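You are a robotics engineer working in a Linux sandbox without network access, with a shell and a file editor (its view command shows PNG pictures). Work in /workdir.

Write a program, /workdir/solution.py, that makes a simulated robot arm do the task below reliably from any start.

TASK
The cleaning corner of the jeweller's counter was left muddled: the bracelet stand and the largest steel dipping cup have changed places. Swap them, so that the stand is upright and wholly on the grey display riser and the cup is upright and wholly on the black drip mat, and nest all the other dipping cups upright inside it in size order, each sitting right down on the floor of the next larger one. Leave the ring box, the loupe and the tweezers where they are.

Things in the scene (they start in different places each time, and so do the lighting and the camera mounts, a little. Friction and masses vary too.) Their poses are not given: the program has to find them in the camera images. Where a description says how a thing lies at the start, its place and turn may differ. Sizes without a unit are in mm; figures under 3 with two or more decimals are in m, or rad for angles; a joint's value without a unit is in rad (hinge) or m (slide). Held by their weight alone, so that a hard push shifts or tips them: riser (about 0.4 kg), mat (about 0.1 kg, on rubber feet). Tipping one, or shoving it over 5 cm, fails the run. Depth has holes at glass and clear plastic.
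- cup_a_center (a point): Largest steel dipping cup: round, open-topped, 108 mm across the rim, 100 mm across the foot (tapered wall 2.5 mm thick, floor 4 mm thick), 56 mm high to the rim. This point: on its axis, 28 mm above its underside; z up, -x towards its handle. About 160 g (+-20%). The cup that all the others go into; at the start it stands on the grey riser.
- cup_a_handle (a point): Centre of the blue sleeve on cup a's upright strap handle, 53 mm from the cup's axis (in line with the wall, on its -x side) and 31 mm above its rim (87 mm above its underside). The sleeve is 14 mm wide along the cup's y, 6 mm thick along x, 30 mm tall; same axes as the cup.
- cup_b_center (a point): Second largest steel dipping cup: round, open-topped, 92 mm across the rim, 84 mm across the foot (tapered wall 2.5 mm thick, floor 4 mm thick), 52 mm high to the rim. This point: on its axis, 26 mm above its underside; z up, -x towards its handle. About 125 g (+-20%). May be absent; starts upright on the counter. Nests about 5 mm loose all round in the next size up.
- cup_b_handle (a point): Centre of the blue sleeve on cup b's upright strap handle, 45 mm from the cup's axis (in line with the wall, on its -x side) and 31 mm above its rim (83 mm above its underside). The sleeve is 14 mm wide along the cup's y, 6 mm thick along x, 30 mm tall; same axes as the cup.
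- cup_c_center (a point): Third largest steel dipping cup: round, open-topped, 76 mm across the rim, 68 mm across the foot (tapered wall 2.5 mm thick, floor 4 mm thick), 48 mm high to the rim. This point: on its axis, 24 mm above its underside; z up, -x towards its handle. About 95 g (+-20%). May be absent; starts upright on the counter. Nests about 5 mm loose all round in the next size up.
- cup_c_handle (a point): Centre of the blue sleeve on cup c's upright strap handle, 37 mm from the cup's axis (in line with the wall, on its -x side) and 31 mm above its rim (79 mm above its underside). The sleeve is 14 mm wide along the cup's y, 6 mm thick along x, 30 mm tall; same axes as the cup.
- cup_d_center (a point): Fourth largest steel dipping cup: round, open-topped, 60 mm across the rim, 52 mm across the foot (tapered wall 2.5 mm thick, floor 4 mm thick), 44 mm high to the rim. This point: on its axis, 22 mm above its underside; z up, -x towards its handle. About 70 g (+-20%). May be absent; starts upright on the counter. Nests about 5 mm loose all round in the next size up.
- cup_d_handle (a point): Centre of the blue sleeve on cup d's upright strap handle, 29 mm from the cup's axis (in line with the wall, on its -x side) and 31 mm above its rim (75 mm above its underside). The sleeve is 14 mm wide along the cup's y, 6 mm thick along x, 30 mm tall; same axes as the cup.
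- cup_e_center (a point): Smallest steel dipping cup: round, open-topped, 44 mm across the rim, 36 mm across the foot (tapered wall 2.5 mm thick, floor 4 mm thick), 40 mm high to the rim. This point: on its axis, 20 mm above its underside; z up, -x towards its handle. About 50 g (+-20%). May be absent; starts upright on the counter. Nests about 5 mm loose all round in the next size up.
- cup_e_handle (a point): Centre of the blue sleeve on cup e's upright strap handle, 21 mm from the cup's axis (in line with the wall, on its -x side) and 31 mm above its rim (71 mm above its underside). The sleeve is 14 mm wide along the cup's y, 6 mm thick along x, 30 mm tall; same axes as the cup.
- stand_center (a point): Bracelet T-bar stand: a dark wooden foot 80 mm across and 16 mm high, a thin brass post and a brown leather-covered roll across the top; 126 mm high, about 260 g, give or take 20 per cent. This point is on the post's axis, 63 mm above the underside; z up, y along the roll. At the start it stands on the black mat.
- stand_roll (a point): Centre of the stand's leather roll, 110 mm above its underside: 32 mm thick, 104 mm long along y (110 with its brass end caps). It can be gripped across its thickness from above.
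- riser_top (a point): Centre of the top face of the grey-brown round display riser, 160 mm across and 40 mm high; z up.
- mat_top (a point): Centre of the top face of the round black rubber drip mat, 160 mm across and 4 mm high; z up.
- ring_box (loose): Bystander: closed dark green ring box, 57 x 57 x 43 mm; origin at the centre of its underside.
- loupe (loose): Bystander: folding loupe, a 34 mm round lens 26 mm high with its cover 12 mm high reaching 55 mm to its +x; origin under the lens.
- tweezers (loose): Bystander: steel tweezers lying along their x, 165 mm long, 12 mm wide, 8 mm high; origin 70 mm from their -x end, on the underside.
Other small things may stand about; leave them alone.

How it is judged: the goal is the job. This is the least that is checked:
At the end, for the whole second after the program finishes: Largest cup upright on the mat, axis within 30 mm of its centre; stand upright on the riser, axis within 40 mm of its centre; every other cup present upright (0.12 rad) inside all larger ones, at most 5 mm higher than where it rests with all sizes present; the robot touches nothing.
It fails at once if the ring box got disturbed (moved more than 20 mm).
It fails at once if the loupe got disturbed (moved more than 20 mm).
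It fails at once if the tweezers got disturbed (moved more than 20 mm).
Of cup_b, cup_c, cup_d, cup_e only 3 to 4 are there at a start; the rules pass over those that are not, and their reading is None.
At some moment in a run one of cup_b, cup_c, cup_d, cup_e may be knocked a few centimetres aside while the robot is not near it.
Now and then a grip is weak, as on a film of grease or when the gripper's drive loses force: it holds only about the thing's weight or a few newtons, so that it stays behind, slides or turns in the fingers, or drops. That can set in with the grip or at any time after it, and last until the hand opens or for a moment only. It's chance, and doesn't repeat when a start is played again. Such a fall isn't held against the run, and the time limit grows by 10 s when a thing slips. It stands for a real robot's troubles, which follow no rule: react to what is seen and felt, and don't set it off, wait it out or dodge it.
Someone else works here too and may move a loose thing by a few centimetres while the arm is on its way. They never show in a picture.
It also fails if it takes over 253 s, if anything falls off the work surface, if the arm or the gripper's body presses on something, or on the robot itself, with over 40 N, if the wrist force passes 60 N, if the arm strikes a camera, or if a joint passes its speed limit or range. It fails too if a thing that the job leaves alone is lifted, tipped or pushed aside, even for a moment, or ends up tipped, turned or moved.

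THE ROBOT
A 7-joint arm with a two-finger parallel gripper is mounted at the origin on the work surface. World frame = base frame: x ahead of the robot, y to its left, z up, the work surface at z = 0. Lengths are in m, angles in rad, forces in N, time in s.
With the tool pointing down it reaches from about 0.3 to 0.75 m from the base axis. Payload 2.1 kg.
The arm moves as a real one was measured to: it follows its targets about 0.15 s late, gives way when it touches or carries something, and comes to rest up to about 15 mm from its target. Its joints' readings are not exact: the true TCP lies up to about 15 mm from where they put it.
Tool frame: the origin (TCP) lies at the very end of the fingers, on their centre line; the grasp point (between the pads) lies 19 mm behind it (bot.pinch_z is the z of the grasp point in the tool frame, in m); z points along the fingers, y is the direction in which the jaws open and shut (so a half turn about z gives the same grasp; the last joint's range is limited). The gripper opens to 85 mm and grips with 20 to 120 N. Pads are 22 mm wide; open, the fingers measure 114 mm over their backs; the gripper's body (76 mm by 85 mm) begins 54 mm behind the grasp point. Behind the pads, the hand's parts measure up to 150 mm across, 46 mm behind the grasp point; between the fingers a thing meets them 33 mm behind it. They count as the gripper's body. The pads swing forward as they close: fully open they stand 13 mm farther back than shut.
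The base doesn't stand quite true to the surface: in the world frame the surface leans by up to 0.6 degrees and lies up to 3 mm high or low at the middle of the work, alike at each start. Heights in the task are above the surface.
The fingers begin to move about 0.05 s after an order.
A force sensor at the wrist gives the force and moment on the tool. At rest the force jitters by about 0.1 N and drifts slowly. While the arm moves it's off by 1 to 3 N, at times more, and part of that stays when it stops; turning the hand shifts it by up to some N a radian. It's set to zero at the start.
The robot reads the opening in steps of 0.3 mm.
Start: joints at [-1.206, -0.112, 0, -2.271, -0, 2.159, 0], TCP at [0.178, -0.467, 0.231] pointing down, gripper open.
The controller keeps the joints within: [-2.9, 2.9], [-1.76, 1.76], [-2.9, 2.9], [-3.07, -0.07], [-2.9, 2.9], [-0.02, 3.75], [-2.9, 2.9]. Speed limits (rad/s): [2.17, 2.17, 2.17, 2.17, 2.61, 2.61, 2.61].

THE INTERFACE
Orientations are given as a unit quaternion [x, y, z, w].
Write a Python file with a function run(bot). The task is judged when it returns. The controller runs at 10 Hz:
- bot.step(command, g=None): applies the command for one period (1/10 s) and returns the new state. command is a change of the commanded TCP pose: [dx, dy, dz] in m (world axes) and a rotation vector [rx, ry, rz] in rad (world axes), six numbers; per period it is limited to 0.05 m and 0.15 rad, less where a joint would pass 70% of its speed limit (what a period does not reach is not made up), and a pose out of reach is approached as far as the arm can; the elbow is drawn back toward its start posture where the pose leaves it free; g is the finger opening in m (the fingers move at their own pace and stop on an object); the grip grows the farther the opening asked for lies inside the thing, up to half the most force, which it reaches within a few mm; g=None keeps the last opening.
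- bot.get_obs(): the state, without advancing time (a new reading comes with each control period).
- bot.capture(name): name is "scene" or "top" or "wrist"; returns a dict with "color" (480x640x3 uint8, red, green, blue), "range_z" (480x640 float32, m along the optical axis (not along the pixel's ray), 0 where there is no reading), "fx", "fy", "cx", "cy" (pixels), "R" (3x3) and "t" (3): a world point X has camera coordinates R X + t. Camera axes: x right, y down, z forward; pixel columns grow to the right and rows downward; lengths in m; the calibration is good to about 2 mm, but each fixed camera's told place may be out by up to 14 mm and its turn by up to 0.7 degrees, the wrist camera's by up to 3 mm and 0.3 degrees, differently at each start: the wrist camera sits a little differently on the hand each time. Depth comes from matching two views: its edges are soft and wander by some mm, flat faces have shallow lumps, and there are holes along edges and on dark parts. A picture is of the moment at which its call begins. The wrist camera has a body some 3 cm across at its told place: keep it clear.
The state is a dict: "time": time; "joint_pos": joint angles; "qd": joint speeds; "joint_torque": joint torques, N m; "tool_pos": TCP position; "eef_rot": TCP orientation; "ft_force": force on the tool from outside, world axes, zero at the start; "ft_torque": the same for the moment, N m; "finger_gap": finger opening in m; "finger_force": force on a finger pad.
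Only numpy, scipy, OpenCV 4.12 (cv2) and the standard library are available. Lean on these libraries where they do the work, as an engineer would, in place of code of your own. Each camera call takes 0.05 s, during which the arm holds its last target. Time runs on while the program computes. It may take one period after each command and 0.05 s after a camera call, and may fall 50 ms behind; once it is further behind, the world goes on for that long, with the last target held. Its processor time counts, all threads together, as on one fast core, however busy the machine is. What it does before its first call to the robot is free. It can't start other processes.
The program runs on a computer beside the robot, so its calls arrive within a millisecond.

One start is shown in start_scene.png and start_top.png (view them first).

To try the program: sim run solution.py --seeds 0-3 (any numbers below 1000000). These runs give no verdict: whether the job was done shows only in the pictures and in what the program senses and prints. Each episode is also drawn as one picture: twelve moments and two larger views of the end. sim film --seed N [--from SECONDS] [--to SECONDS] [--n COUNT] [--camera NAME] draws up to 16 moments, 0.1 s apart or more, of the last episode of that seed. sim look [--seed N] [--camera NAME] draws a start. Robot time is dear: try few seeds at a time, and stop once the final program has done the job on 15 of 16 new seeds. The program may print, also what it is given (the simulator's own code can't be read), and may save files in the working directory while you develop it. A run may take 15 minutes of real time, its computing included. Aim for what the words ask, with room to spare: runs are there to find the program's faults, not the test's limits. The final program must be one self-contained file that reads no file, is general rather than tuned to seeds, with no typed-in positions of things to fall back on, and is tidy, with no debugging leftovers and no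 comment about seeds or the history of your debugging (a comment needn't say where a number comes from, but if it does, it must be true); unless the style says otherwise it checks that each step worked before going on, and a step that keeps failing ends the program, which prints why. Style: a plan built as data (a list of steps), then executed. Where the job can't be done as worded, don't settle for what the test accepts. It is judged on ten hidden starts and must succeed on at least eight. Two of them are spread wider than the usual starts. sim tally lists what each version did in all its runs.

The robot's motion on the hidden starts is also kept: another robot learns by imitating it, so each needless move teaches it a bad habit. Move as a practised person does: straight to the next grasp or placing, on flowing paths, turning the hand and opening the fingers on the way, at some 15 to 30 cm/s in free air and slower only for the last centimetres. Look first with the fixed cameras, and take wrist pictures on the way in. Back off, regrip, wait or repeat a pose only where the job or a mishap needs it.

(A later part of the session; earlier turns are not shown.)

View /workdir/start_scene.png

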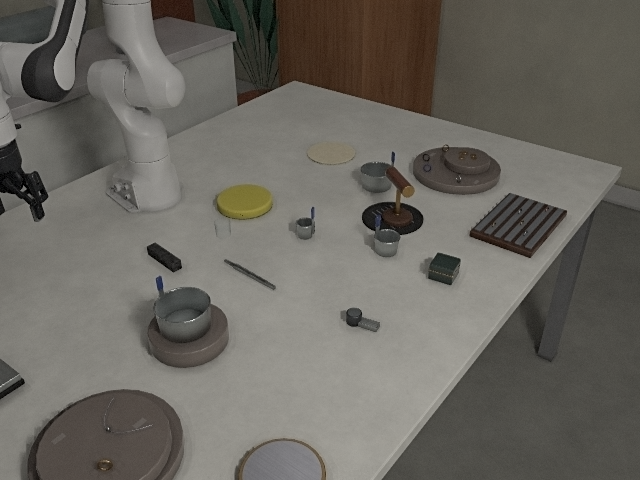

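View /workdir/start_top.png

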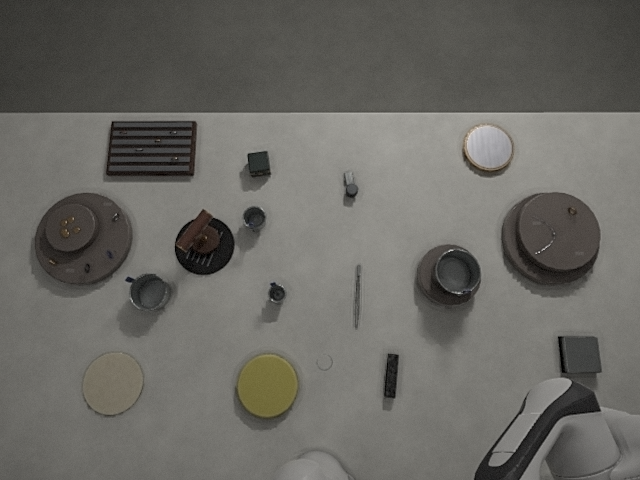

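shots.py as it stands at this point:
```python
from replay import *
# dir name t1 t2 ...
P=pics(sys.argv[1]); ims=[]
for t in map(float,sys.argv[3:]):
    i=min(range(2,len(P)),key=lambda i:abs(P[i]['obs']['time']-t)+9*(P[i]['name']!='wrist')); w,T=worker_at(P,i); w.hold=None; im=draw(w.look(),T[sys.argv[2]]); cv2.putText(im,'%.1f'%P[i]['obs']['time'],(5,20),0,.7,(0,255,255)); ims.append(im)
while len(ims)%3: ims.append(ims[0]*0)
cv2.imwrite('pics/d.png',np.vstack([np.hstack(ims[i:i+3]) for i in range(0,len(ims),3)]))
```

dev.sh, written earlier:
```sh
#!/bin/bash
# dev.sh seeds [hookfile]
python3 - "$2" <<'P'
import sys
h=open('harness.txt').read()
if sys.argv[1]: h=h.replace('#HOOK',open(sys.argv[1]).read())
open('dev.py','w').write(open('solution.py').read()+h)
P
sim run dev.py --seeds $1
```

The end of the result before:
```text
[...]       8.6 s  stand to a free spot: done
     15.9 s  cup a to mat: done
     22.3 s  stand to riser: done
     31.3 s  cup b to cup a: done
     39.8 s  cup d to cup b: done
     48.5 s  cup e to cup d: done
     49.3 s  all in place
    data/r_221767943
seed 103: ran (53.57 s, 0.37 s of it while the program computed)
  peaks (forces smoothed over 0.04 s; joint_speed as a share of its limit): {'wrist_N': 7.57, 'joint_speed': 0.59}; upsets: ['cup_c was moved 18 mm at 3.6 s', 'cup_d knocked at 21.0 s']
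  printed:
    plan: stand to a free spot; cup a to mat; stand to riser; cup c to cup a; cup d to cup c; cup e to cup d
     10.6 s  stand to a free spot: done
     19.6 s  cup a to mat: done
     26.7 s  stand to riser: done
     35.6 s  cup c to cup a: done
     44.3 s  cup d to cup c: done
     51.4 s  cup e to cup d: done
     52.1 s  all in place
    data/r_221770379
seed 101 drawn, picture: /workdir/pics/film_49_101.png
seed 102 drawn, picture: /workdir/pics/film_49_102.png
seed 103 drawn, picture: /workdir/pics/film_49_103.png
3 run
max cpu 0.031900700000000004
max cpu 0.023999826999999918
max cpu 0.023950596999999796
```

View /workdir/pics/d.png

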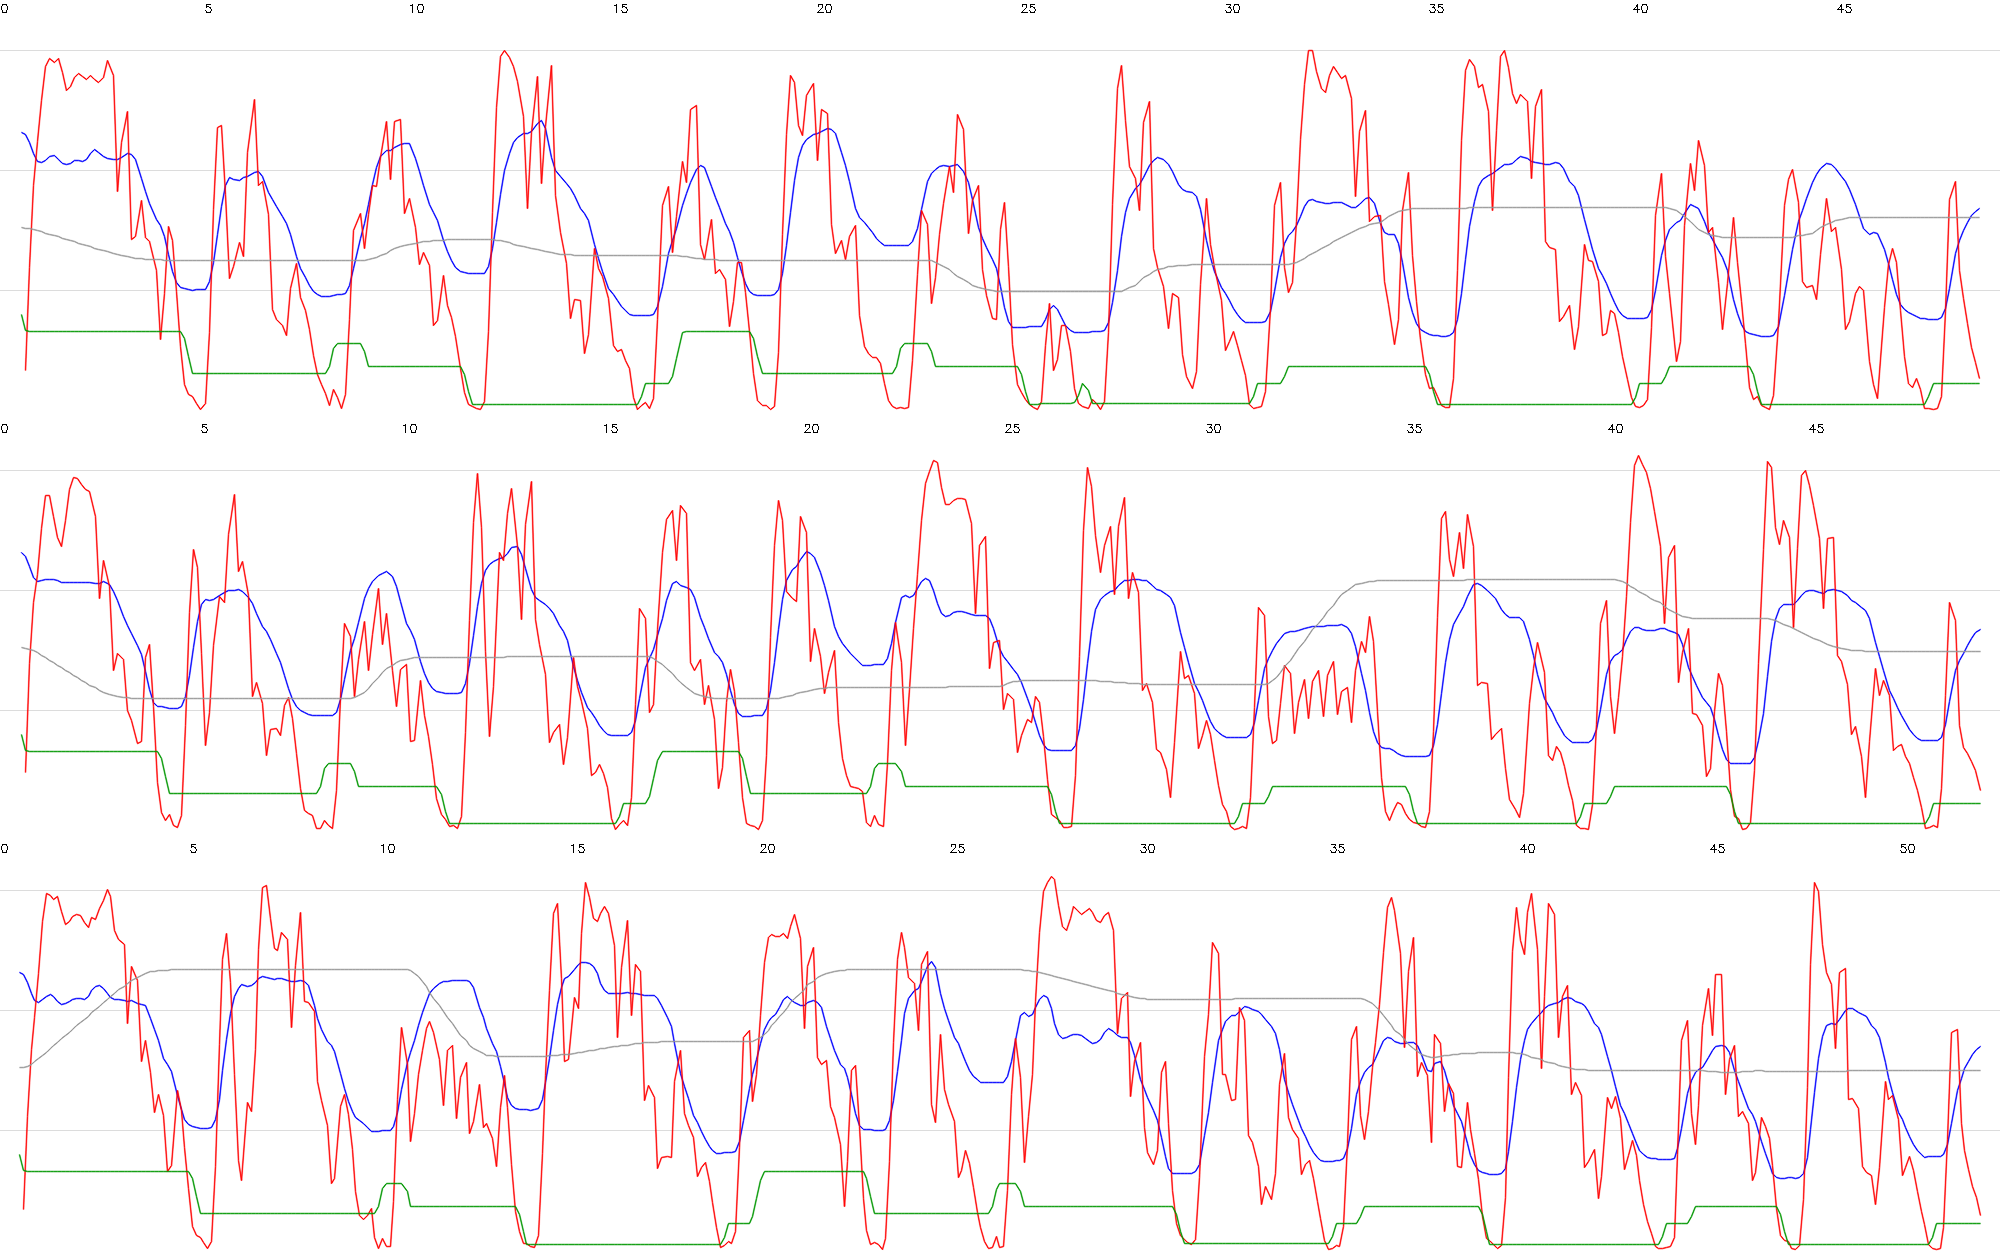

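```bash
cd /workdir && python3 - <<'P'
import ast,re
s=open('solution.py').read(); t=ast.parse(s)
names={n.name for n in ast.walk(t) if isinstance(n,(ast.FunctionDef,ast.ClassDef))}|{n.id for n in ast.walk(t) if isinstance(n,ast.Name) and isinstance(n.ctx,ast.Store)}|{n.attr for n in ast.walk(t) if isinstance(n,ast.Attribute) and isinstance(n.ctx,ast.Store)}
print([n for n in names if len(re.findall(r'\b'+n+r'\b',s))<2])
P
sim run solution.py --seeds 200-203 2>&1 | cut -c1-250 | grep -v "done$"
```

```text
['run', '__str__']
seed 200: ran (56.88 s, 0.38 s of it while the program computed)
  peaks (forces smoothed over 0.04 s; joint_speed as a share of its limit): {'wrist_N': 7.83, 'joint_speed': 0.51}
  printed:
    plan: stand to a free spot; cup a to mat; stand to riser; cup b to cup a; cup c to cup b; cup d to cup c; cup e to cup d
     55.5 s  all in place
seed 201: ran (59.68 s, 0.38 s of it while the program computed)
  peaks (forces smoothed over 0.04 s; joint_speed as a share of its limit): {'wrist_N': 18.92, 'joint_speed': 0.55}; upsets: ['cup_d knocked at 9.7 s']
  printed:
    plan: stand to a free spot; cup a to mat; stand to riser; cup b to cup a; cup c to cup b; cup d to cup c; cup e to cup d
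      5.0 s  stand to a free spot: the grip on the stand was failing, so it was set down
     58.3 s  all in place
seed 202: ran (63.33 s, 0.38 s of it while the program computed)
  peaks (forces smoothed over 0.04 s; joint_speed as a share of its limit): {'wrist_N': 8.19, 'joint_speed': 0.52}; upsets: ['cup_b knocked at 33.8 s']
  printed:
    plan: stand to a free spot; cup a to mat; stand to riser; cup b to cup a; cup c to cup b; cup d to cup c; cup e to cup d
     45.1 s  cup d to cup c: the grip on the cup d was failing, so it was set down
     61.9 s  all in place
seed 203: ran (47.62 s, 0.37 s of it while the program computed)
  peaks (forces smoothed over 0.04 s; joint_speed as a share of its limit): {'wrist_N': 8.89, 'joint_speed': 0.57}; upsets: ['cup_e knocked at 13.2 s', 'cup_c was moved 23 mm at 24.2 s']
  printed:
    plan: stand to a free spot; cup a to mat; stand to riser; cup c to cup a; cup d to cup c; cup e to cup d
     46.2 s  all in place
seed 200 drawn, picture: /workdir/pics/film_53_200.png
seed 201 drawn, picture: /workdir/pics/film_53_201.png
seed 202 drawn, picture: /workdir/pics/film_53_202.png
seed 203 drawn, picture: /workdir/pics/film_53_203.png
4 run
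```

```bash
cd /workdir && cat > ends.py <<'P'
import sys,glob,cv2,numpy as np,os
ims=[]
for s in sys.argv[1:]:
    f=max(glob.glob(f'pics/film_*_{s}.png'),key=os.path.getmtime); im=cv2.imread(f)
    row=np.hstack([cv2.resize(im[450:675,900:],(600,450)),im[675:]]); cv2.putText(row,s,(10,440),0,1,(0,255,255),2); ims.append(row)
cv2.imwrite('pics/ends.png',np.vstack(ims))
P
python3 ends.py 200 201 202 203
```

View /workdir/pics/ends.png

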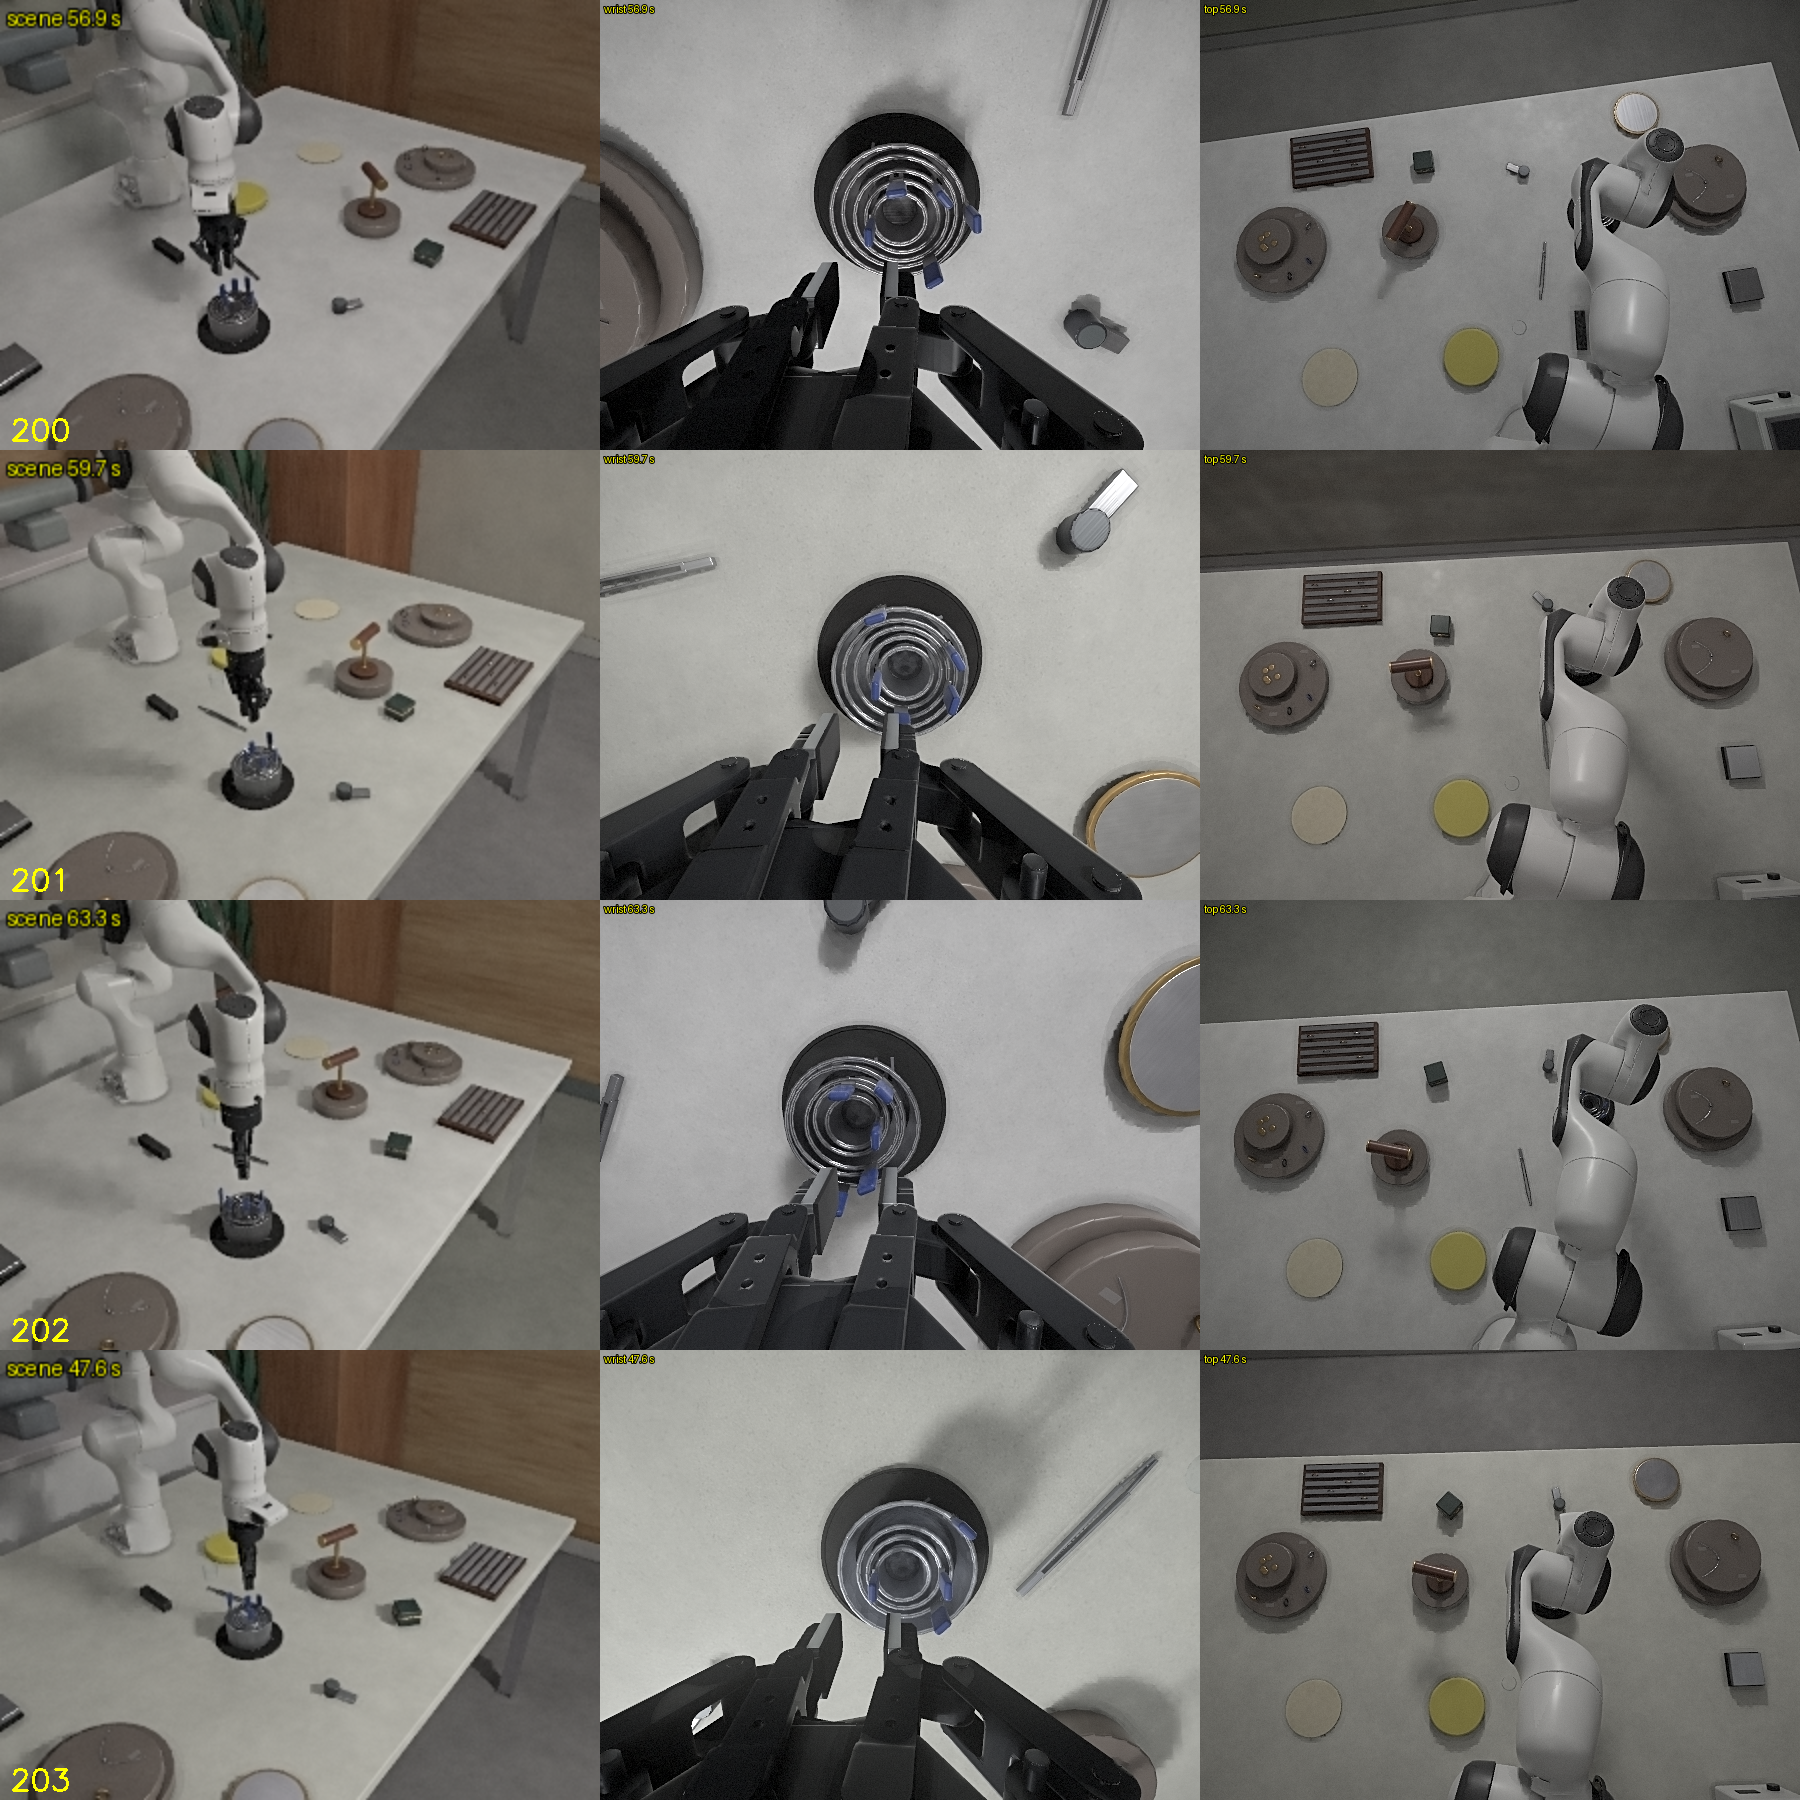

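```bash
cd /workdir && sim run solution.py --seeds 204-207 2>&1 | cut -c1-250 | grep -v "done$"; python3 ends.py 204 205 206 207
```

View /workdir/pics/ends.png

```text
seed 204: ran (58.68 s, 0.38 s of it while the program computed)
  peaks (forces smoothed over 0.04 s; joint_speed as a share of its limit): {'wrist_N': 9.44, 'joint_speed': 0.66}; upsets: ['cup_b knocked at 21.5 s']
  printed:
    plan: stand to a free spot; cup a to mat; stand to riser; cup b to cup a; cup c to cup b; cup d to cup c; cup e to cup d
     57.3 s  all in place
seed 205: ran (57.58 s, 0.38 s of it while the program computed)
  peaks (forces smoothed over 0.04 s; joint_speed as a share of its limit): {'wrist_N': 8.18, 'joint_speed': 0.69}; upsets: ['cup_b was moved 21 mm at 6.6 s', 'cup_b knocked at 12.1 s']
  printed:
    plan: stand to a free spot; cup a to mat; stand to riser; cup b to cup a; cup c to cup b; cup d to cup c; cup e to cup d
     56.2 s  all in place
seed 206: ran (49.73 s, 0.38 s of it while the program computed)
  peaks (forces smoothed over 0.04 s; joint_speed as a share of its limit): {'wrist_N': 9.45, 'joint_speed': 0.59}; upsets: ['cup_b was moved 22 mm at 23.7 s']
  printed:
    plan: stand to a free spot; cup a to mat; stand to riser; cup b to cup a; cup d to cup b; cup e to cup d
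     48.3 s  all in place
seed 207: ran (51.03 s, 0.38 s of it while the program computed)
  peaks (forces smoothed over 0.04 s; joint_speed as a share of its limit): {'wrist_N': 16.27, 'joint_speed': 0.63}; upsets: ['cup_c was moved 16 mm at 6.3 s', 'cup_d knocked at 41.4 s']
  printed:
    plan: stand to a free spot; cup a to mat; stand to riser; cup c to cup a; cup d to cup c; cup e to cup d
     45.9 s  cup e to cup d: the cup e caught on something 84 mm above its seat
     46.0 s  cup e to cup d: the hand met something
     49.6 s  all in place
seed 204 drawn, picture: /workdir/pics/film_57_204.png
seed 205 drawn, picture: /workdir/pics/film_57_205.png
seed 206 drawn, picture: /workdir/pics/film_57_206.png
seed 207 drawn, picture: /workdir/pics/film_57_207.png
4 run
```

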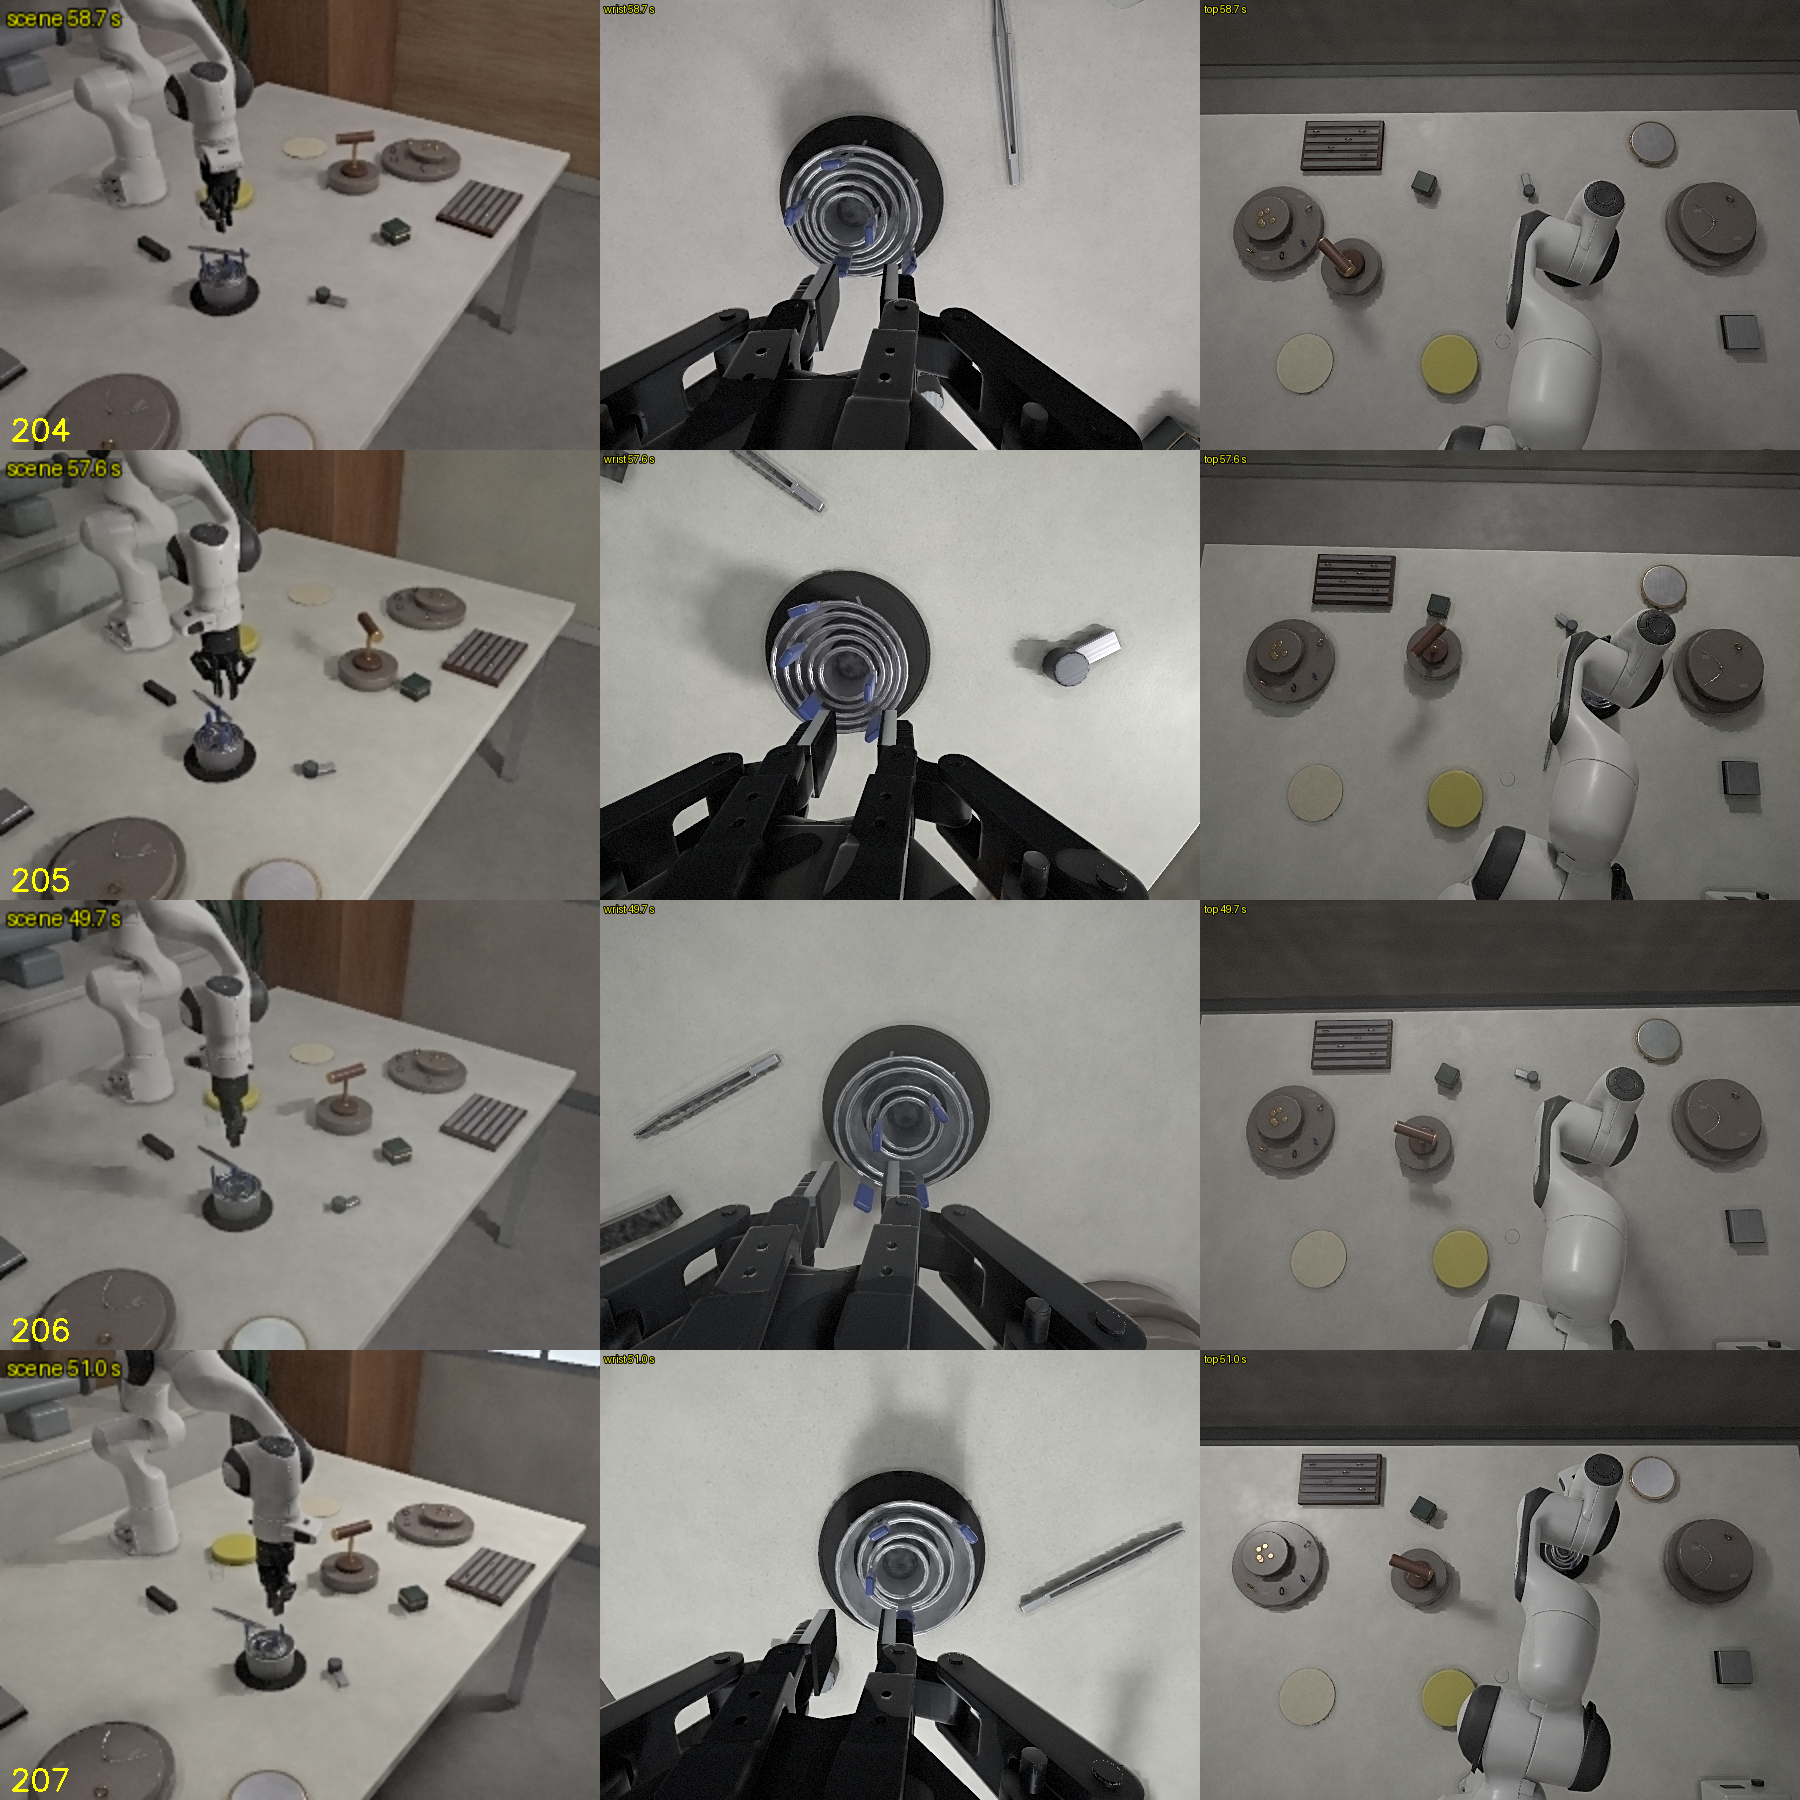

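```bash
cd /workdir && ./dev.sh 207 2>&1 | cut -c1-250 | tee out.txt; d=$(grep -o 'data/r_[0-9]*' out.txt); python3 shots.py $d 'cup d' 39.6 44.4 44.8 45.2 45.5 45.9
```

View /workdir/pics/d.png

```text
seed 207: ran (51.98 s, 0.33 s of it while the program computed)
  peaks (forces smoothed over 0.04 s; joint_speed as a share of its limit): {'wrist_N': 19.97, 'joint_speed': 0.57}; upsets: ['cup_c was moved 16 mm at 6.3 s', 'cup_d knocked at 41.4 s']
  printed:
    plan: stand to a free spot; cup a to mat; stand to riser; cup c to cup a; cup d to cup c; cup e to cup d
      8.2 s  stand to a free spot: done
     12.4 s  cup a to mat: the grip on the cup a was failing, so it was set down
     17.4 s  cup a to mat: done
     24.4 s  stand to riser: done
     31.8 s  cup c to cup a: done
     38.8 s  cup d to cup c: done
     47.2 s  cup e to cup d: the cup e caught on something 84 mm above its seat
     49.8 s  cup e to cup d: done
     50.6 s  all in place
    data/r_222097118
seed 207 drawn, picture: /workdir/pics/film_58_207.png
1 run
```

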